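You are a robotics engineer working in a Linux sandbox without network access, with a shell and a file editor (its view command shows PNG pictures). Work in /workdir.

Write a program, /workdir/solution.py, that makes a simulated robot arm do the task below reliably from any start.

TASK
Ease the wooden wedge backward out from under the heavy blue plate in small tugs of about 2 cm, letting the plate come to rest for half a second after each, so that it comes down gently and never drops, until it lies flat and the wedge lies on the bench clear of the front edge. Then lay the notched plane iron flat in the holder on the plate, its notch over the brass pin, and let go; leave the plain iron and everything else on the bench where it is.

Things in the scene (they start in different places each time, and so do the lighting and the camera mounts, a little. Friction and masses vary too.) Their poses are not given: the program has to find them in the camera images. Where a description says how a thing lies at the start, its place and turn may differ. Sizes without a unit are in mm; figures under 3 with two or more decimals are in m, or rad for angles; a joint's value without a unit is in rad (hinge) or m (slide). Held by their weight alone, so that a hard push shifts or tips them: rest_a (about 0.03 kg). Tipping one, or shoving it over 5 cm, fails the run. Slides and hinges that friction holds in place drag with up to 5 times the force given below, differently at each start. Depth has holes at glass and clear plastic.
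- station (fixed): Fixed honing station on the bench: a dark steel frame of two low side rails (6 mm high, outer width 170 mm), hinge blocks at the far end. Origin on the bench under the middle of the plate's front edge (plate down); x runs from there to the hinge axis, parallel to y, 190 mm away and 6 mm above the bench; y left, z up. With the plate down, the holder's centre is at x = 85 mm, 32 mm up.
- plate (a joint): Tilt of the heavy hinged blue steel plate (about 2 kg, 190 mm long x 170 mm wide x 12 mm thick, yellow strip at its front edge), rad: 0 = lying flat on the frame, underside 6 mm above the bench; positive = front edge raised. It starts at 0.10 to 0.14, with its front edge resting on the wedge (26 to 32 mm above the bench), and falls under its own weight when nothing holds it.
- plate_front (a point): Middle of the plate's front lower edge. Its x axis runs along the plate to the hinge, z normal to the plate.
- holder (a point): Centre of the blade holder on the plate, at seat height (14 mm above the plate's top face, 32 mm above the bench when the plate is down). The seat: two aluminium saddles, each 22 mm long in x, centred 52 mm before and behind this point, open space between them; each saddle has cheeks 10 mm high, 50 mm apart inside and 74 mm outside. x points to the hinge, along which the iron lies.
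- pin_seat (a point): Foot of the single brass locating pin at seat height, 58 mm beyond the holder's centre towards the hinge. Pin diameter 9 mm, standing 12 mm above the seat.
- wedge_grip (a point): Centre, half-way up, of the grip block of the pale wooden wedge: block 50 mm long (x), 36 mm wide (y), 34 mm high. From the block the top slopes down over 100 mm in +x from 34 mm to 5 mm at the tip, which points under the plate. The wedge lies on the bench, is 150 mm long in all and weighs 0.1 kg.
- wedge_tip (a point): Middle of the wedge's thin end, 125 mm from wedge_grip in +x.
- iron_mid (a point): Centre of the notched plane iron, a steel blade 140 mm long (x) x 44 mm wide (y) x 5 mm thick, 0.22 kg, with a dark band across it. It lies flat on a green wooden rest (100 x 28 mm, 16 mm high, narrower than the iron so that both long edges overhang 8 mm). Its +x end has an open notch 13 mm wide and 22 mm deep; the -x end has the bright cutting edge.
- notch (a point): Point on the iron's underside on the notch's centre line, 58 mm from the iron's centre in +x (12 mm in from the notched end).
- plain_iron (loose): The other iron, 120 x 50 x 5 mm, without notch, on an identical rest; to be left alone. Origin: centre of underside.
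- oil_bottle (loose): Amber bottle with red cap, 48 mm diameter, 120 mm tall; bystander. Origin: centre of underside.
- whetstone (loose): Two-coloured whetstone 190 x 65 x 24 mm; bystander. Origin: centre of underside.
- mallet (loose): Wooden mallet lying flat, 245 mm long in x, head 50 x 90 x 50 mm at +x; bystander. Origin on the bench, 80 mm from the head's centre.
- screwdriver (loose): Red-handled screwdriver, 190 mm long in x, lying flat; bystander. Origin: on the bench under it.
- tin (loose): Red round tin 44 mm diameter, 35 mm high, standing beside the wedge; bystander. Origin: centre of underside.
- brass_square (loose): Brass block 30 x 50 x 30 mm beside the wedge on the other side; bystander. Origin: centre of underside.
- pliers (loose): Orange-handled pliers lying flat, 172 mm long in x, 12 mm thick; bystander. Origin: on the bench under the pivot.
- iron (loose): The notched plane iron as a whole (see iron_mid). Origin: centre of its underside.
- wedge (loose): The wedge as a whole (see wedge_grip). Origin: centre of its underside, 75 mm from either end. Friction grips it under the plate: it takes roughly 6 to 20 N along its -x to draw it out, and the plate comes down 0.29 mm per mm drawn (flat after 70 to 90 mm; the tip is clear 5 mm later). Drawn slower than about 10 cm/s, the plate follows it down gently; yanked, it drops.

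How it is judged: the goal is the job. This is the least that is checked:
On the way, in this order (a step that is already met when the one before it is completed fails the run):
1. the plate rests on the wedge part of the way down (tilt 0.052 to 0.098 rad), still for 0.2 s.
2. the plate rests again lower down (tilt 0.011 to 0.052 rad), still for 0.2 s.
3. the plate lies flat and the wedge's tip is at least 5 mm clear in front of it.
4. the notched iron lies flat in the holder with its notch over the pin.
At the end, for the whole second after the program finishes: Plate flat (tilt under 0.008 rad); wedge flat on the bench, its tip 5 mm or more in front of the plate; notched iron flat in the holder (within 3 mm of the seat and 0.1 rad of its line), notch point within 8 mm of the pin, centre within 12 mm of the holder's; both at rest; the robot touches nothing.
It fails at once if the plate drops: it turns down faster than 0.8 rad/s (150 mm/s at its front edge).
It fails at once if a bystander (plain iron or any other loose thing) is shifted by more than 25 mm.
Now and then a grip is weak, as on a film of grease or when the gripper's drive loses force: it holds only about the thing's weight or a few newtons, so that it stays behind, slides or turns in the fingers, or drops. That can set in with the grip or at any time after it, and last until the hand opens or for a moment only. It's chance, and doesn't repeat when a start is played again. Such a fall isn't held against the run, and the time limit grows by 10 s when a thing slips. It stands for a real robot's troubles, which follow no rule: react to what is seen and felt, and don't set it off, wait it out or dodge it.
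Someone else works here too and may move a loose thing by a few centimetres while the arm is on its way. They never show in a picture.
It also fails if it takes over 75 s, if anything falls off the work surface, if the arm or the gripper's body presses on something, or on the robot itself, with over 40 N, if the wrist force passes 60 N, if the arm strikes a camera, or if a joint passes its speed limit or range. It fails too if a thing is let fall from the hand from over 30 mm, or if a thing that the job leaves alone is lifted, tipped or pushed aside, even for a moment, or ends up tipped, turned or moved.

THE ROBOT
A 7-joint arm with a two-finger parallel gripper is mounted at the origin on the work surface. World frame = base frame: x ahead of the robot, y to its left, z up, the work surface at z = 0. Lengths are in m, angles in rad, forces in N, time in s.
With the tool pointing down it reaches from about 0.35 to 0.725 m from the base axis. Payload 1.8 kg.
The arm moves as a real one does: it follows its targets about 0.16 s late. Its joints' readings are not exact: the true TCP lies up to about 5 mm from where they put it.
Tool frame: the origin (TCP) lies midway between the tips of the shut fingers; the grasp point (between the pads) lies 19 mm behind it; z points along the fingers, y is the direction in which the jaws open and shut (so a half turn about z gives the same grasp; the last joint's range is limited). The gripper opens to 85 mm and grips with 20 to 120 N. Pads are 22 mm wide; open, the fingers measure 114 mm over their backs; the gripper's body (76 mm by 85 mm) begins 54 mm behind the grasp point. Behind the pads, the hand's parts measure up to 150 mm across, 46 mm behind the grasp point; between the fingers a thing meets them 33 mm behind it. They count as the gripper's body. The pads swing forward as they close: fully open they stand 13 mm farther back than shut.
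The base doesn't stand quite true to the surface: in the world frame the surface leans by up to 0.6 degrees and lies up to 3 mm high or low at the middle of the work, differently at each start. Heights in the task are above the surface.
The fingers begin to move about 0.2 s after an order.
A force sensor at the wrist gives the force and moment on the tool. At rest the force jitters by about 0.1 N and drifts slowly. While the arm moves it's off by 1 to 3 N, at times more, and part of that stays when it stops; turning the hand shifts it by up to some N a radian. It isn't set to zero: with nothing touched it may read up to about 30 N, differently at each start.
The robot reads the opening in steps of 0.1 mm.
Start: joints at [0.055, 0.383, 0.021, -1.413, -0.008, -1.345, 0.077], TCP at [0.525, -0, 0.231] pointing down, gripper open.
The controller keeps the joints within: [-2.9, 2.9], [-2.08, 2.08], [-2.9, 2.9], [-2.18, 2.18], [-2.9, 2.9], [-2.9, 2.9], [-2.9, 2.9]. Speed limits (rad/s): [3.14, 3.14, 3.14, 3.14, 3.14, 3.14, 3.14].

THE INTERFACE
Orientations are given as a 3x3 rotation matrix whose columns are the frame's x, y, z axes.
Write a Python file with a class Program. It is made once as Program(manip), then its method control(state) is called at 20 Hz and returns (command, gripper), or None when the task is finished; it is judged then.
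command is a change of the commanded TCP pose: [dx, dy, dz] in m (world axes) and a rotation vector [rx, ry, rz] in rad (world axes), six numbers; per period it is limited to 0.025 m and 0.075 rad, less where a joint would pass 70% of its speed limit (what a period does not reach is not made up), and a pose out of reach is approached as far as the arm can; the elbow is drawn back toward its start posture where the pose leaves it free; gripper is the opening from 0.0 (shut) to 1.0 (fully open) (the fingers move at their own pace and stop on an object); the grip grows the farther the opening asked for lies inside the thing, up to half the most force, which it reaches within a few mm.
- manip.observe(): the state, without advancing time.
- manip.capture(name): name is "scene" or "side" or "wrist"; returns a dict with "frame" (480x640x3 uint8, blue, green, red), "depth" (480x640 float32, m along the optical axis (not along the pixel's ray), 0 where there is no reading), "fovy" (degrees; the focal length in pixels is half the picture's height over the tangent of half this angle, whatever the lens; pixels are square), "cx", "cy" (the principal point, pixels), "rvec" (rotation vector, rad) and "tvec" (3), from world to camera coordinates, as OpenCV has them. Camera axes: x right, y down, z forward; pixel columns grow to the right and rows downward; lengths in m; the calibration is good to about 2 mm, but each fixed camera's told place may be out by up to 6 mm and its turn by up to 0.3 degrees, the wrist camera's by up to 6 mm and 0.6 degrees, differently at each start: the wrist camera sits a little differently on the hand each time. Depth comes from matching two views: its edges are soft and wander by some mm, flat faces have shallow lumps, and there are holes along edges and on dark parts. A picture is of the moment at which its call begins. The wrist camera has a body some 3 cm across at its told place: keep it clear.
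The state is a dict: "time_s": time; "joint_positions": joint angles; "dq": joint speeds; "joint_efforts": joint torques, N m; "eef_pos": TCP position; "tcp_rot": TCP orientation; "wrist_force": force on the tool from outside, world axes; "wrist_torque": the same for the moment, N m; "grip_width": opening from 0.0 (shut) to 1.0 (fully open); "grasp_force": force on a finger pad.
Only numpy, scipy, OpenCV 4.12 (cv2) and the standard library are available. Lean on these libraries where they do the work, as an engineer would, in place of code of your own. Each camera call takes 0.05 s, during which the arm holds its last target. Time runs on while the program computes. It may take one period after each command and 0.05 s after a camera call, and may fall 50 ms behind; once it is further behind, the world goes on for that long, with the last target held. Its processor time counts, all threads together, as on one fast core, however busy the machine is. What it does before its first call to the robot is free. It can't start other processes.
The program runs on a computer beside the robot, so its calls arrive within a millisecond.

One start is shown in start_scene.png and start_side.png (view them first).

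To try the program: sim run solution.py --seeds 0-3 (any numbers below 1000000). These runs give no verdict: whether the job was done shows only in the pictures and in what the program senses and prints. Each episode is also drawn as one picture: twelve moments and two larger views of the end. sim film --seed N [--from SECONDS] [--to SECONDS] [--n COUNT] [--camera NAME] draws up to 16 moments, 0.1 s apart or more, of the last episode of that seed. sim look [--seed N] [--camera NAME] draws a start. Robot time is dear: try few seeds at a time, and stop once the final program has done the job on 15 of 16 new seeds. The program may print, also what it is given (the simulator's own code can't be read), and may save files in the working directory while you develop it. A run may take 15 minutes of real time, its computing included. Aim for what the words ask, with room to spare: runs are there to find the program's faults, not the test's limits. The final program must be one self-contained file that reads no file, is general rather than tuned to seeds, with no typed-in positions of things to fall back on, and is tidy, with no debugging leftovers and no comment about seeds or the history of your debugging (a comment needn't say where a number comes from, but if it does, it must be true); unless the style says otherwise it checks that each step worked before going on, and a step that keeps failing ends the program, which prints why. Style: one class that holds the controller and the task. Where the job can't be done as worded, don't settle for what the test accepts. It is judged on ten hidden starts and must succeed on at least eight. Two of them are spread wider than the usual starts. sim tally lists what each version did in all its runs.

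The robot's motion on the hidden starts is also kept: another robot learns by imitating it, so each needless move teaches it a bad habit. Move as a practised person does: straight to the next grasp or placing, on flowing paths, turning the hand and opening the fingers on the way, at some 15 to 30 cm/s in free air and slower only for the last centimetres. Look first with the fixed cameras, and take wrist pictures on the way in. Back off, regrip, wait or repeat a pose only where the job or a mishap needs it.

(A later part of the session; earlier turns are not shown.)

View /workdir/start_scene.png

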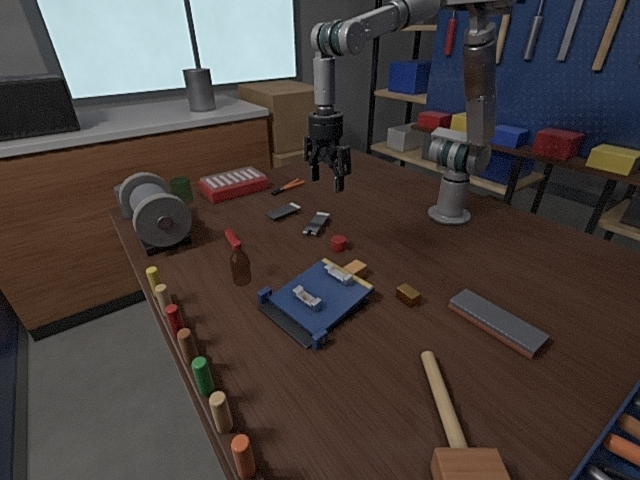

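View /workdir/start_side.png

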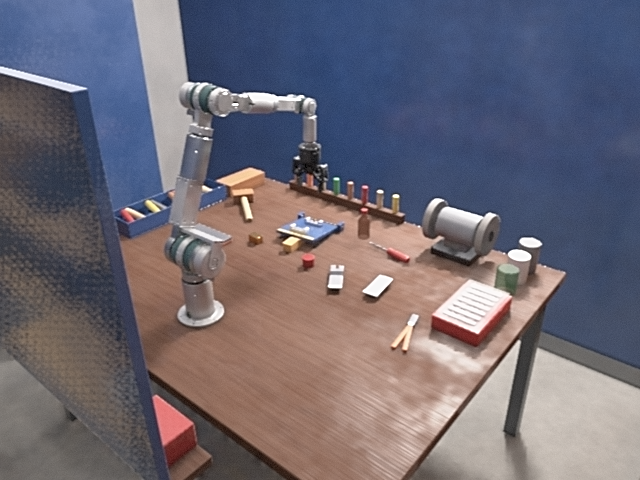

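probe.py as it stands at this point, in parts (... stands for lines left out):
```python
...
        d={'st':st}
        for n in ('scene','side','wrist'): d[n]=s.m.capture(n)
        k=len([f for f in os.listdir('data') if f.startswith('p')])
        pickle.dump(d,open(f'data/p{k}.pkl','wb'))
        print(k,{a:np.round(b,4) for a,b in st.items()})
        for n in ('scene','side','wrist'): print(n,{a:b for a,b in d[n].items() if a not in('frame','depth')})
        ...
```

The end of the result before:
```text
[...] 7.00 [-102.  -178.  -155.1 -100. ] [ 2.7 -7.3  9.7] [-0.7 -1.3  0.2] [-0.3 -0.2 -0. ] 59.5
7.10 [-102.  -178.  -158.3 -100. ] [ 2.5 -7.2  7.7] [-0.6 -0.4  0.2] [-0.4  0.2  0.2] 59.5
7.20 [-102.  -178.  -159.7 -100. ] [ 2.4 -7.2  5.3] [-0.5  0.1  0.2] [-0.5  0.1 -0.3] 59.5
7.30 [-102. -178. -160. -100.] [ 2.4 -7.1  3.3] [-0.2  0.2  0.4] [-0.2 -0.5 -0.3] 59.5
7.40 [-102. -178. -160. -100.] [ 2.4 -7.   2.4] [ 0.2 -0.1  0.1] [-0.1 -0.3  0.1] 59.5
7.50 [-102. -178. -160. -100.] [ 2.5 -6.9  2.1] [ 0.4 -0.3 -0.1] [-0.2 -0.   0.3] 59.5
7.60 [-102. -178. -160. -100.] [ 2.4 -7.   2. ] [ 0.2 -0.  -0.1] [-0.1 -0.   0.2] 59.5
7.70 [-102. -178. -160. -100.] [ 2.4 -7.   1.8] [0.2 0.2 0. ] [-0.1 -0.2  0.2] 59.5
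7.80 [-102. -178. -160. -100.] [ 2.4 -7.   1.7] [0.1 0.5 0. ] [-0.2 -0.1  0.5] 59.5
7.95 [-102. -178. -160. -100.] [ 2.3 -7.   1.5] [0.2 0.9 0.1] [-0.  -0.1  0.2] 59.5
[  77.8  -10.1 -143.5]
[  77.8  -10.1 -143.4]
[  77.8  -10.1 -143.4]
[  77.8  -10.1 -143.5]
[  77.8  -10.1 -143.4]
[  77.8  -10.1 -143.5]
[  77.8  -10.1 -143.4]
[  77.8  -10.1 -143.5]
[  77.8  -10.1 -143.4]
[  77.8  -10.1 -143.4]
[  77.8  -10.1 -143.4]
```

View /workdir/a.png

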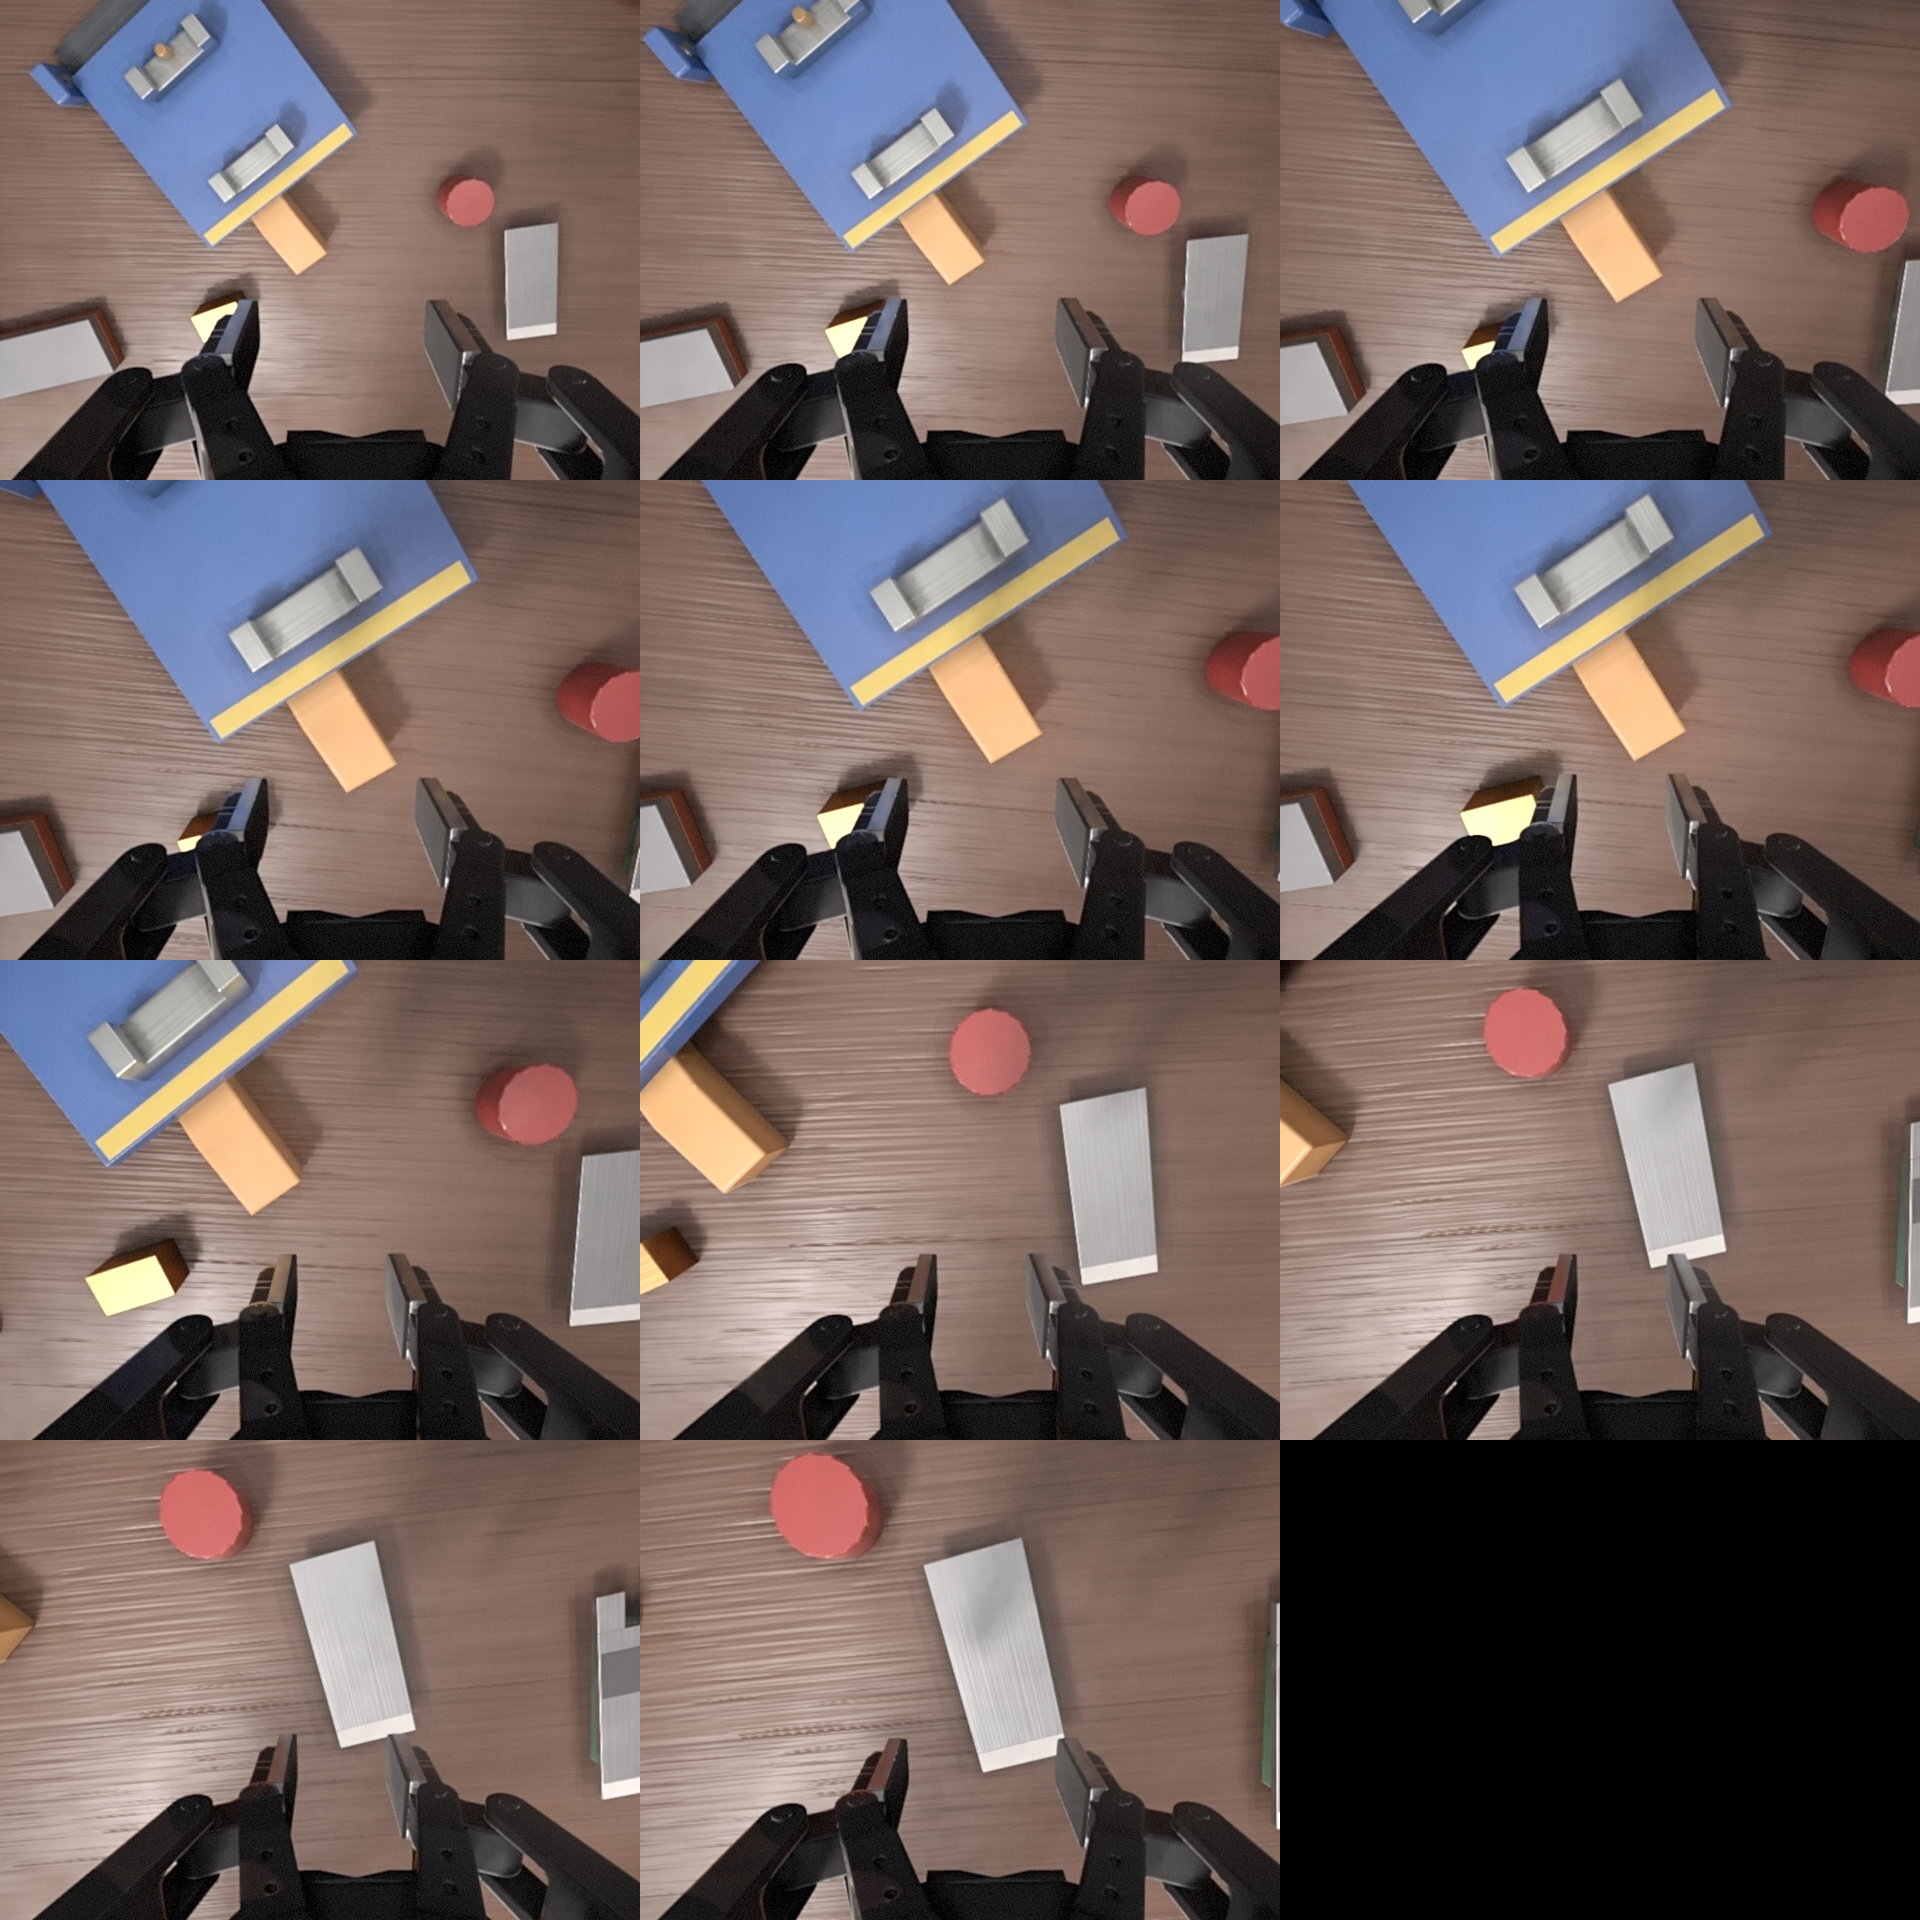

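```bash
cd /workdir; cat > solution.py <<'E'
"""Ease the wedge out from under the plate, then seat the notched plane iron in the holder.

Frames are 4x4 matrices in the world with z up. The plate's sits in the middle of its top front
edge, the wedge's on top of its grip block, the iron's in the middle of its top face, and the
hand's at the TCP with x toward the wrist camera. Motion is a sum of overlapping minimum-jerk
strokes in (x, y, z, yaw, pitch, roll), so corners round off and corrections blend in.
"""
from types import SimpleNamespace

import cv2
import numpy as np
from scipy.spatial.transform import Rotation

# Robot
PERIOD = 0.05
LAG = 0.16
START_POSE = (0.525, 0.0, 0.231, 0.0, 0.0, 0.0)
TOOL_DOWN = np.diag([1.0, -1.0, -1.0])
MAX_STEP, MAX_TURN = 0.024, 0.07
MAX_YAW = 2.6                   # of the hand, from the direction in which the arm points
FULL_OPENING = 0.085
PAD_HALF_WIDTH = 0.011
PAD_TOP = 0.0515                # upper end of the open pads, above the TCP
TIP_SETBACK = 0.002             # of the fingertips behind the TCP when shut on the iron

# Things
PLATE_LENGTH, PLATE_WIDTH, PLATE_THICKNESS, PLATE_TOP = 0.190, 0.170, 0.012, 0.018
SEATED_IRON = (0.085, 0.0, 0.019)           # the iron's frame in the plate's
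PIN_HEIGHT, PIN_TOP = 0.012, 0.044          # above the seat, above the bench
WEDGE_WIDTH, WEDGE_HEIGHT, WEDGE_BLOCK, WEDGE_TIP, WEDGE_SLOPE = 0.036, 0.034, 0.050, 0.125, 0.29
IRON_LENGTH, IRON_WIDTH, IRON_THICKNESS, IRON_TOP = 0.140, 0.044, 0.005, 0.021
NOTCH_DEPTH, NOTCH_WIDTH, NOTCH_POINT = 0.022, 0.013, 0.058

# Outlines of the top faces, counter-clockwise
PLATE_OUTLINE = np.array([(0, -.085, 0), (.19, -.085, 0), (.19, .085, 0), (0, .085, 0), (0, -.085, 0)])
WEDGE_OUTLINE = np.array([(.125, .018, -.029), (.025, .018, 0), (-.025, .018, 0),
                          (-.025, -.018, 0), (.025, -.018, 0), (.125, -.018, -.029)])
IRON_OUTLINE = np.array([(.048, .0065, 0), (.07, .0065, 0), (.07, .022, 0), (-.07, .022, 0),
                         (-.07, -.022, 0), (.07, -.022, 0), (.07, -.0065, 0), (.048, -.0065, 0)])

# How the job is done
TUG, TUG_TIME, REST_TIME = 0.020, 0.7, 0.5
WEDGE_CLEARANCE = 0.015
WEDGE_GRIP_DEPTH, IRON_GRIP_DEPTH = 0.026, 0.016    # TCP below the top face
FINGER_ROOM = 0.016             # extra opening on the way in and out
SQUEEZE = 0.012                 # opening asked for inside the thing
HOVER = 0.050                   # above the grasp, where the slow descent begins
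ATTEMPTS = 6


def frame(position=(0, 0, 0), angles=(0, 0, 0)):
    """Frame from a position and (yaw, pitch, roll)."""
    result = np.eye(4)
    result[:3, :3] = Rotation.from_euler("ZYX", angles).as_matrix()
    result[:3, 3] = position
    return result


def pose_of(placed):
    """(x, y, z, yaw, pitch, roll) of a frame."""
    return np.r_[placed[:3, 3], Rotation.from_matrix(placed[:3, :3]).as_euler("ZYX")]


def relative(base, placed):
    """Pose of one frame as seen from another."""
    return pose_of(np.linalg.inv(base) @ placed)


def raised(placed, height):
    return frame((0, 0, height)) @ placed


def to_world(placed, points):
    return np.asarray(points) @ placed[:3, :3].T + placed[:3, 3]


def to_local(placed, points):
    return (np.asarray(points) - placed[:3, 3]) @ placed[:3, :3]


def trimmed_fit(design, values, tolerances, start, stiffness=1e-9):
    """Linear least squares on the rows within a shrinking tolerance; also returns those rows."""
    solution = start = np.asarray(start, float)
    for tolerance in tolerances:
        rows = np.abs(values - design @ solution) < tolerance
        kept = design[rows]
        solution = start + np.linalg.solve(kept.T @ kept + stiffness * np.eye(len(start)),
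                                           kept.T @ (values[rows] - kept @ start))
    return solution, rows


def fit_plane(points, tolerances):
    """Coefficients of z = a x + b y + c, and the points that lie on that plane."""
    design = np.c_[points[:, :2], np.ones(len(points))]
    return trimmed_fit(design, points[:, 2], tolerances, (0, 0, np.median(points[:, 2])))


def frame_on_plane(plane, xy, yaw):
    x_axis = np.array([np.cos(yaw), np.sin(yaw), plane[0] * np.cos(yaw) + plane[1] * np.sin(yaw)])
    z_axis = np.array([-plane[0], -plane[1], 1.0])
    axes = np.column_stack([x_axis, np.cross(z_axis, x_axis), z_axis])
    result = frame((xy[0], xy[1], plane @ (xy[0], xy[1], 1)))
    result[:3, :3] = axes / np.linalg.norm(axes, axis=0)
    return result


def bounding_box(points):
    """Centre, length, width and yaw (pointing away from the robot) of points seen from above."""
    centre, (length, width), angle = cv2.minAreaRect(points[:, :2].astype(np.float32) * 1000)
    if width > length:
        length, width, angle = width, length, angle + 90
    yaw = np.radians(angle)
    if np.dot(centre, (np.cos(yaw), np.sin(yaw))) < 0:
        yaw += np.pi
    return np.array(centre) / 1000, length / 1000, width / 1000, yaw


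def grid(xs, ys):
    return np.array([(x, y, 0.0) for x in xs for y in ys])


class Program:
    def __init__(self, manip):
        cv2.setNumThreads(1)
        self.manip = manip
        self.state = None
        self.hand = None                    # measured frame of the hand
        self.clock = 0.0
        self.goal = np.array(START_POSE)    # where the strokes will end
        self.strokes = []
        self.commanded = frame(START_POSE[:3])
        self.opening = FULL_OPENING
        self.mount_error = np.zeros(3)      # of the wrist camera, in the hand's frame
        self.plate = None                   # as it lies, or will lie, when flat
        self.tilt = None
        self.wedge = None
        self.iron = None
        self.tall_points = None
        self.task = self.run()

    # ------------------------------------------------------------------ controller

    def control(self, state):
        self.sense(state)
        try:
            next(self.task)
        except StopIteration:
            return None
        except RuntimeError as reason:
            print(f"Giving up: {reason}.")
            return None
        self.clock += PERIOD
        pose = self.reference()
        step = pose[:3] - self.commanded[:3, 3]
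        turn = Rotation.from_matrix(frame(angles=pose[3:])[:3, :3] @ self.commanded[:3, :3].T).as_rotvec()
        step *= MAX_STEP / max(np.linalg.norm(step), MAX_STEP)
        turn *= MAX_TURN / max(np.linalg.norm(turn), MAX_TURN)
        self.commanded[:3, 3] += step
        self.commanded[:3, :3] = Rotation.from_rotvec(turn).as_matrix() @ self.commanded[:3, :3]
        return np.r_[step, turn], self.opening / FULL_OPENING

    def sense(self, state):
        self.state = state
        self.hand = frame(state["eef_pos"])
        self.hand[:3, :3] = np.asarray(state["tcp_rot"]) @ TOOL_DOWN

    def width(self):
        return self.state["grip_width"] * FULL_OPENING

    def upward_force(self):
        return self.state["wrist_force"][2]

    def reference(self):
        pose = self.goal.copy()
        for start, duration, change in self.strokes:
            u = np.clip((self.clock - start) / duration, 0, 1)
            pose -= change * (1 - u ** 3 * (10 - 15 * u + 6 * u * u))
        return pose

    def time_left(self):
        """Until the last stroke ends; negative afterwards."""
        return max((start + duration for start, duration, _ in self.strokes), default=0) - self.clock

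    def stroke(self, change, duration, delay=0.0):
        self.strokes = [s for s in self.strokes if s[0] + s[1] > self.clock]
        self.strokes.append((self.clock + delay, duration, change))
        self.goal = self.goal + change

    def lift(self, height, duration=None, delay=0.0):
        change = np.array([0, 0, height, 0, 0, 0])
        self.stroke(change, duration or self.duration(change), delay)

    def halt(self):
        self.goal = self.reference()
        self.strokes = [(self.clock - PERIOD, PERIOD, np.zeros(6))]

    def change_to(self, target):
        pose = pose_of(target)
        heading = np.arctan2(pose[1], pose[0])
        twist = (pose[3] - heading + np.pi) % (2 * np.pi) - np.pi
        if abs(twist) > MAX_YAW:
            raise RuntimeError("the wrist cannot turn far enough for the grasp")
        pose[3] = heading + twist
        return pose - self.goal

    @staticmethod
    def duration(change):
        return 0.25 + max(np.linalg.norm(change[:3]) / 0.21, np.linalg.norm(change[3:]) / 0.7)

    def correct(self, target):
        """Blend a change of target into the motion under way."""
        change = self.change_to(target)
        self.stroke(change, max(self.duration(change), self.time_left()))

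    def travel(self, target, safe_height):
        """One arc to the target, with the TCP no lower than safe_height between the ends."""
        change = self.change_to(target)
        top = max(safe_height, target[2, 3])
        if np.linalg.norm(change[:2]) < 0.04:
            top = target[2, 3]
        if self.passes_tall_thing(target):
            top = max(top, self.tall_points[:, 2].max() + 0.03)
        change[2], delay = top - self.goal[2], 0.0
        if change[2] > 0:
            delay = 0.4 * self.duration(change * (0, 0, 1, 0, 0, 0))
            self.lift(change[2])
            change[2] = 0
        duration = self.duration(change)
        self.stroke(change, duration, delay)
        if top > target[2, 3]:
            self.lift(target[2, 3] - top, delay=delay + max(0.6 * duration, duration - 0.4))

    def passes_tall_thing(self, target):
        path = np.linspace(self.goal[:2], target[:2, 3], 12)
        return np.any(np.linalg.norm(self.tall_points[:, None, :2] - path, axis=2) < 0.095)

    def pause(self, seconds):
        for _ in range(round(seconds / PERIOD)):
            yield

    def follow(self, lead=-LAG, stop=lambda: False):
        """Move on until `lead` seconds before the strokes end; False if `stop` halted the arm."""
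        while self.time_left() > lead:
            yield
            if stop():
                self.halt()
                return False
        return True

    def pressing(self, force):
        """A test for the hand being pushed up by `force` more than it is now."""
        limit = self.upward_force() + force
        return lambda: self.upward_force() > limit

    def grip(self, width):
        """Close on a thing of known width; True if it is between the pads."""
        self.opening = width - SQUEEZE
        yield from self.pause(0.3)
        for _ in range(20):
            before = self.width()
            yield
            if abs(self.width() - before) < 0.0002 and before < width + FINGER_ROOM / 2:
                break
        return self.holds(width)

    def holds(self, width):
        return abs(self.width() - width) < 0.004

    def release(self, width):
        self.opening = width + FINGER_ROOM
        for _ in range(20):
            yield
            if self.width() > self.opening - FINGER_ROOM / 2:
                break

    # ------------------------------------------------------------------ pictures

    def look(self, camera):
        """A picture with a world point and a height above the bench for each pixel."""
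        self.sense(self.manip.observe())
        shot = self.manip.capture(camera)
        eye = np.eye(4)
        eye[:3, :3] = Rotation.from_rotvec(np.ravel(shot["rvec"])).as_matrix().T
        eye[:3, 3] = -eye[:3, :3] @ np.ravel(shot["tvec"])
        if camera == "wrist":
            eye[:3, 3] -= self.hand[:3, :3] @ self.mount_error
        depth = cv2.medianBlur(shot["depth"], 3)
        depth[depth <= 0] = np.nan
        rows, columns = depth.shape
        focal = rows / 2 / np.tan(np.radians(shot["fovy"]) / 2)
        right = ((np.arange(columns) - shot["cx"]) / focal).astype(np.float32)
        down = ((np.arange(rows) - shot["cy"]) / focal).astype(np.float32)
        points = cv2.transform(cv2.merge([depth * right, depth * down[:, None], depth]), eye[:3])
        sparse = points[::5, ::5].reshape(-1, 3)
        sparse = sparse[self.in_reach(sparse) & (np.abs(sparse[:, 2]) < 0.015)]
        bench = fit_plane(sparse, (0.008, 0.004, 0.003, 0.002))[0] if len(sparse) > 100 else np.zeros(3)
        height = cv2.transform(points, np.array([[-bench[0], -bench[1], 1, -bench[2]]]))
        return SimpleNamespace(colour=shot["frame"], depth=depth, points=points, height=height, bench=bench,
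                               eye=eye, focal=focal, centre=(shot["cx"], shot["cy"]), hand=self.hand)

    @staticmethod
    def in_reach(points):
        radius = np.hypot(points[..., 0], points[..., 1])
        return (points[..., 0] > 0.1) & (radius > 0.22) & (radius < 0.9)

    @staticmethod
    def sample(view, image, points):
        """Values of a float image where a 2-D array of world points shows; NaN outside the picture."""
        seen = to_local(view.eye, points)
        pixels = (seen[..., :2] / seen[..., 2:] * view.focal + view.centre).astype(np.float32)
        return cv2.remap(image, pixels, None, cv2.INTER_LINEAR, borderValue=(np.nan,) * 4)

    @staticmethod
    def regions(view, mask, least):
        """The connected regions of a mask that have at least so many pixels, largest first."""
        _, labels, stats, _ = cv2.connectedComponentsWithStats(mask.astype(np.uint8), connectivity=4)
        for label in np.argsort(-stats[1:, cv2.CC_STAT_AREA]) + 1:
            left, top, width, height, area = stats[label]
            if area < least:
                break
            rows, columns = np.nonzero(labels[top:top + height, left:left + width] == label)
            stride = 1 + area // 6000
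            pixels = rows[::stride] + top, columns[::stride] + left
            yield SimpleNamespace(points=view.points[pixels], height=view.height[pixels],
                                  colour=view.colour[pixels].mean(axis=0))

    def top_faces(self, view):
        """Smooth, roughly level surfaces above the bench in a wrist picture."""
        smooth = cv2.GaussianBlur(view.height, (5, 5), 1.2)
        rise = cv2.magnitude(cv2.Sobel(smooth, -1, 1, 0, scale=1 / 8), cv2.Sobel(smooth, -1, 0, 1, scale=1 / 8))
        level = rise * view.focal < 0.6 * view.depth
        return self.regions(view, level & (smooth > 0.003) & (smooth < 0.2), 800)

    @staticmethod
    def is_blue(colour):
        blue, green, red = np.moveaxis(colour.astype(np.float32), -1, 0)
        return (blue > 1.25 * red + 5) & (blue > 1.1 * green)

    def fit_outline(self, view, placed, outline, reaches):
        """Slide and turn a frame in its own plane until the outline lies on the picture's colour edges.

        Hidden parts of the outline are left out. Returns None if too little of it is seen.
        """
        points, normals = [], []
        for a, b in zip(outline[:-1], outline[1:]):
            length = np.linalg.norm(b - a)
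            along = np.arange(0.003, length - 0.002, 0.002)[:, None] / length
            points.append(a + along * (b - a))
            normals.append(np.tile(np.cross(b - a, (0, 0, 1)) / np.linalg.norm((b - a)[:2]), (len(along), 1)))
        points, normals = np.vstack(points), np.vstack(normals)
        design = np.c_[normals[:, :2], np.cross(points, normals)[:, 2] / 0.05]
        colour = cv2.GaussianBlur(view.colour.astype(np.float32), (3, 3), 0.8)
        for reach in reaches:
            offsets = np.linspace(-reach, reach, 25)
            across = to_world(placed, points[:, None] + offsets[:, None] * normals[:, None])
            contrast = np.linalg.norm(np.gradient(self.sample(view, colour, across), axis=1), axis=2)
            probes = to_world(placed, points[:, None] + np.array([[-1], [1]]) * (reach + 0.003) * normals[:, None])
            above = self.sample(view, view.points, probes)[..., 2] - probes[..., 2]
            visible = (np.abs(above[:, 0]) < 0.005) & (above[:, 1] < -0.002) & np.isfinite(contrast).all(axis=1)
            found = offsets[np.argmax(contrast[visible], axis=1)]
            shift, agreeing = trimmed_fit(design[visible], found, (2 * reach, reach / 2, reach / 3), np.zeros(3), 0.1)
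            if np.abs(normals[visible][agreeing, :2]).sum(axis=0).min() < 4 or agreeing.sum() < 25:
                return None
            placed = placed @ frame((shift[0], shift[1], 0), (shift[2] / 0.05, 0, 0))
        return placed

    def calibrate_wrist_camera(self, view):
        """Measure the camera's offset on the hand from where the open pads show."""
        points = to_local(view.hand, view.points[view.depth < 0.2])
        x, y, z = points.T
        pads = (np.abs(x) < 0.02) & (np.abs(np.abs(y) - 0.045) < 0.014)
        middle = pads & (z > 0.026) & (z < 0.042)
        if min(np.sum(middle & (y > 0)), np.sum(middle & (y < 0))) < 100:
            raise RuntimeError("the wrist camera does not see the finger pads")

        def densest(values):
            return np.median(values[np.abs(values - values[np.argmax(
                [np.sum(np.abs(values - v) < 0.0005) for v in values[::10]]) * 10]) < 0.001])

        left, right = densest(y[middle & (y > 0)]), densest(y[middle & (y < 0)])
        front = densest(x[middle])
        outside = np.maximum(y - left, right - y)
        tops = pads & (np.abs(x - front + 0.003) < 0.002) & (np.abs(outside - 0.004) < 0.002)
        top = densest(z[tops & (np.abs(z - PAD_TOP) < 0.008)])
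        self.mount_error = np.array([front - PAD_HALF_WIDTH, (left + right) / 2, top - PAD_TOP])

    # ------------------------------------------------------------------ finding things

    @staticmethod
    def hinged(plate, tilt):
        hinge = np.array([PLATE_LENGTH, 0, -PLATE_THICKNESS])
        return plate @ frame(hinge, (0, tilt, 0)) @ frame(-hinge)

    def spot_station(self, view):
        """Rough plate and wedge from a fixed camera; False if they are not made out."""
        near = self.in_reach(view.points)
        mask = self.is_blue(view.colour) & near & (view.height > 0.012) & (view.height < 0.052)
        for region in self.regions(view, cv2.morphologyEx(mask.astype(np.uint8), cv2.MORPH_OPEN, np.ones((3, 3))), 300):
            plane, on_top = fit_plane(region.points, (0.02, 0.008, 0.004, 0.003))
            top = region.points[on_top]
            downhill = np.arctan2(*(view.bench - plane)[1::-1])
            turns = [frame_on_plane(plane, top.mean(axis=0), yaw) for yaw in downhill + np.arange(-.25, .25, .01)]
            bounds = [np.percentile(to_local(turn, top)[:, :2], (2, 98), axis=0) for turn in turns]
            best = np.argmin([np.prod(high - low) for low, high in bounds])
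            low, high = bounds[best]
            if np.any(np.abs(high - low - PLATE_WIDTH) > 0.035):
                continue
            self.tilt = np.linalg.norm((plane - view.bench)[:2])
            front = ((low[0] + high[0]) / 2 - 0.1, (low[1] + high[1]) / 2, 0)
            self.plate = self.hinged(turns[best] @ frame(front), -self.tilt)

            x, y, _ = np.moveaxis(to_local(self.plate, view.points), -1, 0)
            ahead = (x > -0.11) & (x < -0.012) & (np.abs(y) < 0.09) & (view.height > 0.024) & (view.height < 0.042)
            blocks = [to_local(self.plate, block.points) for block in self.regions(view, ahead, 20)]
            if blocks:
                block = min(blocks, key=lambda points: abs(np.median(points[:, 1])))
                self.wedge = self.plate @ frame((np.percentile(block[:, 0], 3) + WEDGE_BLOCK / 2,
                                                 np.median(block[:, 1]), WEDGE_HEIGHT - PLATE_TOP))
                return True
        return False

    def spot_irons(self, views):
        """Rough frames of the blades on their rests, the one most like the notched iron first."""
        blades = []
        for view in views:
            mask = self.in_reach(view.points) & (view.height > 0.55 * IRON_TOP)
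            for region in self.regions(view, mask, 80):
                centre, length, width, yaw = bounding_box(region.points)
                grey = np.ptp(region.colour) < 0.3 * region.colour.max()
                if not (grey and 0.09 < length < 0.17 and 0.03 < width < 0.075
                        and np.percentile(region.height, 80) < IRON_TOP + 0.006):
                    continue
                misfit = abs(length - IRON_LENGTH) + abs(length - width - (IRON_LENGTH - IRON_WIDTH))
                same = [blade for blade in blades if np.linalg.norm(blade.frame[:2, 3] - centre) < 0.035]
                if same:
                    same[0].misfits.append(misfit)
                else:
                    placed = raised(frame_on_plane(view.bench, centre, yaw), IRON_TOP)
                    blades.append(SimpleNamespace(frame=placed, misfits=[misfit]))
        return [blade.frame for blade in sorted(blades, key=lambda blade: np.mean(blade.misfits))]

    def measure_plate(self, view):
        """Update the plate's place and tilt from a wrist picture; False if it is not made out."""
        points = view.points[::4, ::4][self.is_blue(view.colour[::4, ::4])]
        x, y, z = to_local(self.plate, points).T
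        points = points[(x > 0) & (x < PLATE_LENGTH) & (np.abs(y) < PLATE_WIDTH / 2) & (z > -0.015) & (z < 0.04)]
        if len(points) < 300:
            return False
        plane, _ = fit_plane(points, (0.02, 0.006, 0.003, 0.002))
        yaw = pose_of(self.plate)[3]
        tilt = (view.bench - plane)[:2] @ (np.cos(yaw), np.sin(yaw))
        guess = frame_on_plane(plane, self.hinged(self.plate, tilt)[:2, 3], yaw)
        found = self.fit_outline(view, guess, PLATE_OUTLINE, (0.014, 0.005, 0.002))
        if found is not None:
            self.plate, self.tilt = self.hinged(found, -tilt), tilt
        return found is not None

    def measure_wedge(self, view):
        """Update the wedge's frame from a wrist picture; False if it is not made out."""
        for face in self.top_faces(view):
            centre, length, width, yaw = bounding_box(face.points)
            blue, green, red = face.colour
            if not (red > 1.1 * blue and green > 0.6 * red and 0.024 < width < WEDGE_WIDTH + 0.002 and length > 0.04
                    and abs(np.percentile(face.height, 85) - WEDGE_HEIGHT) < 0.0025
                    and np.linalg.norm(centre - self.wedge[:2, 3]) < 0.09):
                continue
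            if np.cos(yaw - pose_of(self.wedge)[3]) < 0:
                yaw += np.pi
            guess = raised(frame_on_plane(view.bench, centre, yaw), WEDGE_HEIGHT)
            guess = guess @ frame((WEDGE_BLOCK / 2 - length / 2 - 0.002, 0, 0))
            found = self.fit_outline(view, guess, WEDGE_OUTLINE, (0.004, 0.002))
            if found is not None:
                self.wedge = found
                return True
        return False

    def measure_iron(self, view):
        """Update the notched iron's frame from a wrist picture; False if its notch is not made out."""
        depths = IRON_LENGTH / 2 - NOTCH_DEPTH * np.array([0.25, 0.4, 0.55, 0.7])
        notch, prongs = grid(depths, (-0.002, 0, 0.002)), grid(depths, (-0.014, 0.014))
        for face in self.top_faces(view):
            centre, length, width, yaw = bounding_box(face.points)
            if not (0.06 < length < IRON_LENGTH + 0.005 and 0.032 < width < IRON_WIDTH + 0.004):
                continue
            plane, _ = fit_plane(face.points, (0.05, 0.004, 0.002))
            for heading in (yaw, yaw + np.pi):
                guess = frame_on_plane(plane, centre, heading) @ frame((length / 2 + 0.002 - IRON_LENGTH / 2, 0, 0))
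                steel = [np.mean(np.abs(self.sample(view, view.points, probes)[..., 2] - probes[..., 2]) < 0.002)
                         for probes in (to_world(guess, notch)[None], to_world(guess, prongs)[None])]
                if steel[0] < 0.5 and steel[1] > 0.7:
                    found = self.fit_outline(view, guess, IRON_OUTLINE, (0.004, 0.002))
                    if found is not None:
                        self.iron = found
                        return True
        return False

    # ------------------------------------------------------------------ the task

    def run(self):
        scene = self.look("scene")
        if not (self.spot_station(scene) or self.spot_station(self.look("side"))):
            raise RuntimeError("the plate and its wedge are not to be seen")
        tall = (scene.height > 0.085) & (scene.height < 0.15) & self.in_reach(scene.points)
        self.tall_points = scene.points[cv2.erode(tall.astype(np.uint8), np.ones((3, 3))) > 0][::5]
        self.calibrate_wrist_camera(self.look("wrist"))
        blades = yield from self.draw_wedge()
        yield from self.fit_iron(blades)
        print("The plate is down, the wedge is clear and the notched iron is in the holder.")

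    def reach(self, grasp, aim, width, safe_height):
        """Bring the open fingers round a thing, with `aim` turning wrist pictures into a fresh grasp.

        True if the hand has arrived, False if the thing was not seen or the fingers met something.
        """
        self.opening = width + FINGER_ROOM
        self.travel(raised(grasp, HOVER), safe_height)
        for _ in range(ATTEMPTS):
            seen = False
            for lead in (0.75, 0.3):
                yield from self.follow(lead)
                fresh = aim(self.look("wrist"))
                if fresh is not None:
                    grasp, seen = fresh, True
                    self.correct(raised(grasp, HOVER))
                yield
            if not seen:
                return False
            yield from self.follow(0.25)
            blocked = self.pressing(10)
            self.lift(-HOVER, 0.9)
            for lead in (0.6, 0.1):
                if not (yield from self.follow(lead, blocked)):
                    return False
                fresh = aim(self.look("wrist"))
                if fresh is None:
                    continue
                moved, grasp = relative(grasp, fresh), fresh
                if abs(moved[0]) > 0.015 or abs(moved[1]) > 0.005 or abs(moved[3]) > 0.12:
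                    self.halt()
                    self.travel(raised(grasp, HOVER), safe_height)
                    break
                self.correct(grasp)
            else:
                return (yield from self.follow(0.1, blocked))
        return False

    def back_off_and_find(self, placed, measure):
        """Rise to look down on where a thing was last known; True once `measure` finds it."""
        for height, back in ((0.13, 0.03), (0.21, 0.07)):
            pose = pose_of(placed)
            self.travel(frame((pose[0], pose[1], height), (pose[3], 0, 0)) @ frame((-back, 0, 0)), height)
            yield from self.follow(0.1)
            if measure(self.look("wrist")):
                return True
        return False

    # The wedge

    def wedge_grasp(self):
        return self.wedge @ frame((0, 0, -WEDGE_GRIP_DEPTH))

    def aim_at_wedge(self, view):
        self.measure_plate(view)
        return self.wedge_grasp() if self.measure_wedge(view) else None

    def still_to_draw(self):
        corners = to_world(self.wedge, grid([WEDGE_TIP], (-WEDGE_WIDTH / 2, WEDGE_WIDTH / 2)))
        return to_local(self.plate, corners)[:, 0].max() + WEDGE_CLEARANCE

    def draw_wedge(self):
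        """Draw the wedge clear and let go of it; returns the blades spotted during the last rest."""
        for _ in range(ATTEMPTS):
            if not (yield from self.reach(self.wedge_grasp(), self.aim_at_wedge, WEDGE_WIDTH, 0.095)):
                if not (yield from self.back_off_and_find(self.wedge, self.measure_wedge)):
                    raise RuntimeError("the wrist camera does not find the wedge")
                continue
            if (yield from self.grip(WEDGE_WIDTH)) and (yield from self.tug_until_clear()):
                blades = self.spot_irons([self.look("scene"), self.look("side")])
                yield from self.release(WEDGE_WIDTH)
                return blades
            yield from self.release(WEDGE_WIDTH)
        raise RuntimeError("the wedge could not be drawn out")

    def tug_until_clear(self):
        """Tug and rest in turn; False as soon as the wedge is seen to stay behind."""
        while self.still_to_draw() > 0.005:
            distance = self.still_to_draw()
            pull = -self.wedge[:3, 0] * distance / max(1, round(distance / TUG))
            self.stroke(np.r_[pull, 0, 0, 0], TUG_TIME)
            self.wedge = frame(pull) @ self.wedge
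            yield from self.follow()
            rest_ends = self.state["time_s"] + REST_TIME
            view = self.look("wrist")
            self.measure_wedge(view)
            while self.state["time_s"] < rest_ends:
                yield
            if abs(relative(view.hand, self.wedge)[0]) > 0.008 or not self.holds(WEDGE_WIDTH):
                return self.still_to_draw() <= 0.005
        return True

    # The iron

    def aim_at_iron(self, view):
        """The grasp nearest the iron's middle that leaves the fingers room beside it."""
        if not self.measure_iron(view):
            return None
        x, y, z = to_local(self.iron, view.points[::3, ::3].reshape(-1, 3)).T
        from_hand = to_local(view.hand, view.points[::3, ::3].reshape(-1, 3))[:, 2] > -0.004
        beside = (np.abs(y) > IRON_WIDTH / 2 + 0.005) & (np.abs(y) < IRON_WIDTH / 2 + 0.022) & ~from_hand & (z < 0.05)
        for along in (0, 0.012, -0.012, 0.024, -0.024):
            under = z[beside & (np.abs(x - along) < PAD_HALF_WIDTH + 0.003)]
            floor = np.percentile(under, 90) if len(under) > 10 else -np.inf
            if floor < -0.003:
                return self.iron @ frame((along, 0, max(-IRON_GRIP_DEPTH, floor - TIP_SETBACK + 0.0005)))
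        return None

    def seat(self):
        return self.plate @ frame(SEATED_IRON)

    def is_seated(self):
        offset = relative(self.seat(), self.iron)
        notch = to_local(self.seat(), to_world(self.iron, (NOTCH_POINT, 0, 0))) - (NOTCH_POINT, 0, 0)
        return np.linalg.norm(notch[:2]) < 0.006 and abs(offset[2]) < 0.0025 and np.abs(offset[3:]).max() < 0.06

    def fit_iron(self, blades):
        if not blades:
            raise RuntimeError("no plane iron is to be seen")
        self.iron = blades.pop(0)
        for _ in range(ATTEMPTS):
            grasp = self.iron @ frame((0, 0, -IRON_GRIP_DEPTH))
            if (yield from self.reach(grasp, self.aim_at_iron, IRON_WIDTH, PIN_TOP + 0.04)):
                blades = []
                if (yield from self.grip(IRON_WIDTH)):
                    yield from self.carry_to_holder()
                yield from self.release(IRON_WIDTH)
                self.lift(0.07)
                yield from self.follow(0.0)
                view = self.look("wrist")
                self.measure_plate(view)
                if self.measure_iron(view):
                    if self.is_seated():
                        return
                    continue
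            if not (yield from self.back_off_and_find(self.iron, self.measure_iron)):
                if not blades:
                    raise RuntimeError("the wrist camera does not find the notched iron")
                self.iron = blades.pop(0)
            elif self.is_seated():
                return
        raise RuntimeError("the iron could not be seated in the holder")

    def carry_to_holder(self):
        """Carry the iron over and lower it on to the seat; returns early if it leaves the hand."""
        in_hand = np.linalg.inv(self.hand) @ self.iron
        above_seat = PIN_HEIGHT + 0.010

        def placing(height):
            return raised(self.seat(), height) @ np.linalg.inv(in_hand)

        def dropped():
            if self.holds(IRON_WIDTH):
                self.iron = self.hand @ in_hand
            return not self.holds(IRON_WIDTH)

        self.travel(placing(above_seat), PIN_TOP + 0.02)
        for attempt in range(3):
            for lead in (0.6, 0.1):
                if not (yield from self.follow(lead, dropped)):
                    return
                view = self.look("wrist")
                self.measure_plate(view)
                if self.measure_iron(view):
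                    in_hand = np.linalg.inv(view.hand) @ self.iron
                if self.tilt > 0.03:
                    raise RuntimeError("the plate has not come down")
                self.correct(placing(above_seat))
                yield
            if not (yield from self.follow(0.1, dropped)):
                return
            touching = self.pressing(4)
            self.lift(-above_seat - 0.0005, 1.0)
            yield from self.follow(stop=lambda: dropped() or touching())
            if dropped() or self.hand[2, 3] - placing(0)[2, 3] < 0.004 or attempt == 2:
                return
            self.travel(placing(above_seat), 0)
E
cat > off.py <<'E'
import numpy as np,pickle,time,cv2,sys,glob
from solution import *
np.set_printoptions(precision=1,suppress=True,linewidth=200)
class M:
    def observe(s): return s.st
    def capture(s,n): return {k:(v.copy() if hasattr(v,'copy') else v) for k,v in s.d[n].items()}
def P(f): return None if f is None else pose_of(f)*[1e3,1e3,1e3,57.3,57.3,57.3]
def draw(view,im,placed,ol,col):
    s=to_local(view.eye,to_world(placed,ol));px=s[:,:2]/s[:,2:]*view.focal+view.centre
    cv2.polylines(im,[(px*16).round().astype('i4')],False,col,1,cv2.LINE_AA,4)
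if __name__=='__main__':
  ims=[]
  for k in range(6):
    m=M();m.d=pickle.load(open(f'data/p{k}.pkl','rb'));m.st=m.d['st'];p=Program(m)
    t=time.time();sc=p.look('scene');sd=p.look('side');t1=time.time()
    print(k,p.spot_station(sd),P(p.plate),p.tilt,P(p.wedge))
    t2=time.time();print(k,p.spot_station(sc),P(p.plate),p.tilt,P(p.wedge));t3=time.time()
    p.calibrate_wrist_camera(p.look('wrist'));t4=time.time();w=p.look('wrist');t5=time.time()
    print('  mount',p.mount_error*1e3,'bench',w.bench@[.5,0,1]*1e3)
    print('  ',p.measure_plate(w),P(p.plate),p.tilt,end=' ');t6=time.time();print(p.measure_wedge(w),P(p.wedge));t7=time.time()
    print('  iron',p.measure_iron(w),P(p.iron),[P(b)[[0,1,3]] for b in p.spot_irons([sc,sd])], np.diff([t,t1,t2,t3,t4,t5,t6,t7,time.time()])*1e3)
    im=w.colour.copy();draw(w,im,p.hinged(p.plate,p.tilt),PLATE_OUTLINE,(0,255,0));draw(w,im,p.wedge,WEDGE_OUTLINE,(0,0,255))
    if p.iron is not None:draw(w,im,p.iron,IRON_OUTLINE,(0,0,255))
    ims.append(im)
  cv2.imwrite('a.png',np.vstack([np.hstack(ims[:3]),np.hstack(ims[3:])]))
  log,pics=pickle.load(open('data/m.pkl','rb'))
  m=M();m.d=pickle.load(open(f'data/p3.pkl','rb'));m.st=m.d['st'];p=Program(m);p.spot_station(p.look('scene'));p.calibrate_wrist_camera(p.look('wrist'))
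  for st,c in pics:
    m.st=st;m.d={'wrist':c};w=p.look('wrist');print(p.measure_plate(w),P(p.plate),round(p.tilt,3),p.measure_wedge(w),P(p.wedge),p.measure_iron(w))
E
python3 off.py
```

View /workdir/a.png

```text
0 False None None None
0 True [479.7 224.   13.5  26.1  -0.6  -0.2] 0.12211669993577107 [433.  200.9  29.   26.1  -0.6  -0.2]
  mount [ 2.  -0.7  2.9] bench -4.240313255839223
   True [472.7 221.5  14.6  25.4  -0.3   0.3] 0.11857093670698149 True [434.7 201.4  30.8  24.9  -0.2   0.2]
  iron False None [array([ 395.2, -254.6,  -47.7]), array([ 483.6, -398.3,   13.1])] [43.9 21.7 70.  22.9  6.3 11.4 15.8 43.9]
1 True [583.2  75.5  11.6 -23.9   0.1   1.9] 0.14194248095677905 [514.5  50.5  26.  -23.9   0.1   1.9]
1 True [546.1  38.6  25.    7.    0.2   0.4] 0.13030176838136553 [502.9  44.1  41.2   7.    0.2   0.4]
  mount [-1.7 -2.1  1.6] bench 0.882425906315347
   True [542.2  40.3  18.7   6.1   0.3   0.7] 0.13434445103064732 True [508.5  43.3  35.3   5.3   0.3   0.7]
  iron True [ 403.8 -156.3   21.2   -5.4    1.     0.9] [array([ 405.6, -149.2,   -6.3]), array([ 447.7, -354.4,   21.8])] [17.8 53.  51.3 21.5  7.8  9.6 11.9 32.6]
2 True [488.4  53.1  25.    6.   -0.5   0.4] 0.12923322156482805 [448.5  14.8  40.4   6.   -0.5   0.4]
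2 True [484.2  42.1  11.9   9.6  -0.2   0.8] 0.12929310952750728 [440.4  18.9  27.5   9.6  -0.2   0.8]
  mount [-3.  -1.3 -0.2] bench -2.6194420787266863
   True [476.9  36.3  15.1   8.2   0.1   0. ] 0.12925582690780396 True [444.2  11.1  31.5   8.3   0.2   0. ]
  iron False None [array([ 406.7, -437.7,   -7.1]), array([ 452.3, -189.8,  -24.4]), array([ 788.6, -389.7, -113.6])] [23.8 50.7 41.8 19.   7.6 11.7 16.  32.8]
3 False None None None
3 True [540.8  57.2  11.8  37.4   0.3   0.1] 0.11816523938476564 [488.5  40.5  28.1  37.4   0.3   0.1]
  mount [-0.8  3.5  1.3] bench -2.772223015404094
   True [534.4  51.9  14.3  38.1   0.7   0.5] 0.11919622813897071 True [487.3  41.4  31.4  38.1   0.7   0.6]
  iron False None [array([ 396.4, -376.3,    8.1]), array([ 455.1, -190.2,    3.6])] [23.4 20.  46.3 20.1  6.3 10.5 17.1 37.1]
4 True [511.5 155.9  21.6   3.9  -0.4   2.4] 0.13812084823765824 [456.7 118.7  35.8   3.9  -0.4   2.4]
4 True [506.2 129.1  20.8  16.3   0.    0.2] 0.11819278251922243 [457.  110.5  36.9  16.3   0.    0.2]
  mount [ 5.4 -1.4 -2.5] bench -3.0721127213409383
   True [496.9 127.3  15.4  15.    0.2   0.4] 0.11769215365338341 True [456.  110.4  31.8  15.3   0.2   0.4]
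  iron False None [array([ 429.3, -291.5,    8.6]), array([ 437.2, -141.9,   23.7])] [17.7 34.3 41.6 19.1  5.9 10.6 14.2 35.4]
5 True [560.1 132.8  13.1   9.5   0.3   1.2] 0.1463733994933317 [515.7 145.4  29.7   9.5   0.3   1.2]
5 True [562.  132.6  22.5   9.2   0.5  -0. ] 0.11644601281457459 [508.6 146.4  38.9   9.2   0.5  -0. ]
  mount [ 2.5 -0.5 -4.6] bench 0.23822954331882348
   False [562.  132.6  22.5   9.2   0.5  -0. ] 0.11644601281457459 True [508.8 143.5  33.9   8.6   0.8   0. ]
  iron True [ 420.4 -118.5   22.6   18.8    0.8   -0.1] [array([ 415.5, -127.4,   19.9]), array([ 499.2, -387.5,   -6.3])] [14.  41.9 42.  19.4  5.8  8.5 14.3 36.2]
True [534.4  51.8  14.3  38.1   0.7   0.6] 0.119 True [487.3  41.4  31.5  38.4   0.7   0.6] False
True [534.5  51.9  14.3  38.1   0.7   0.6] 0.119 True [487.2  41.2  31.5  38.3   0.7   0.6] False
True [534.5  51.9  14.4  38.1   0.7   0.6] 0.119 True [487.2  41.1  31.5  38.2   0.7   0.6] False
True [534.5  51.8  14.4  38.1   0.7   0.5] 0.119 True [487.2  41.1  31.6  38.2   0.7   0.6] False
True [534.8  51.5  14.3  38.2   0.7   0.5] 0.119 True [487.2  40.9  31.5  38.1   0.7   0.6] False
True [534.7  51.6  14.3  38.2   0.7   0.5] 0.119 True [487.2  40.9  31.5  38.2   0.7   0.5] False
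False [534.7  51.6  14.3  38.2   0.7   0.5] 0.119 True [487.4  41.2  31.5  38.3   0.7   0.6] False
False [534.7  51.6  14.3  38.2   0.7   0.5] 0.119 True [487.4  41.3  31.6  38.3   0.7   0.6] False
False [534.7  51.6  14.3  38.2   0.7   0.5] 0.119 False [487.4  41.3  31.6  38.3   0.7   0.6] False
False [534.7  51.6  14.3  38.2   0.7   0.5] 0.119 False [487.4  41.3  31.6  38.3   0.7   0.6] False
False [534.7  51.6  14.3  38.2   0.7   0.5] 0.119 False [487.4  41.3  31.6  38.3   0.7   0.6] False
```

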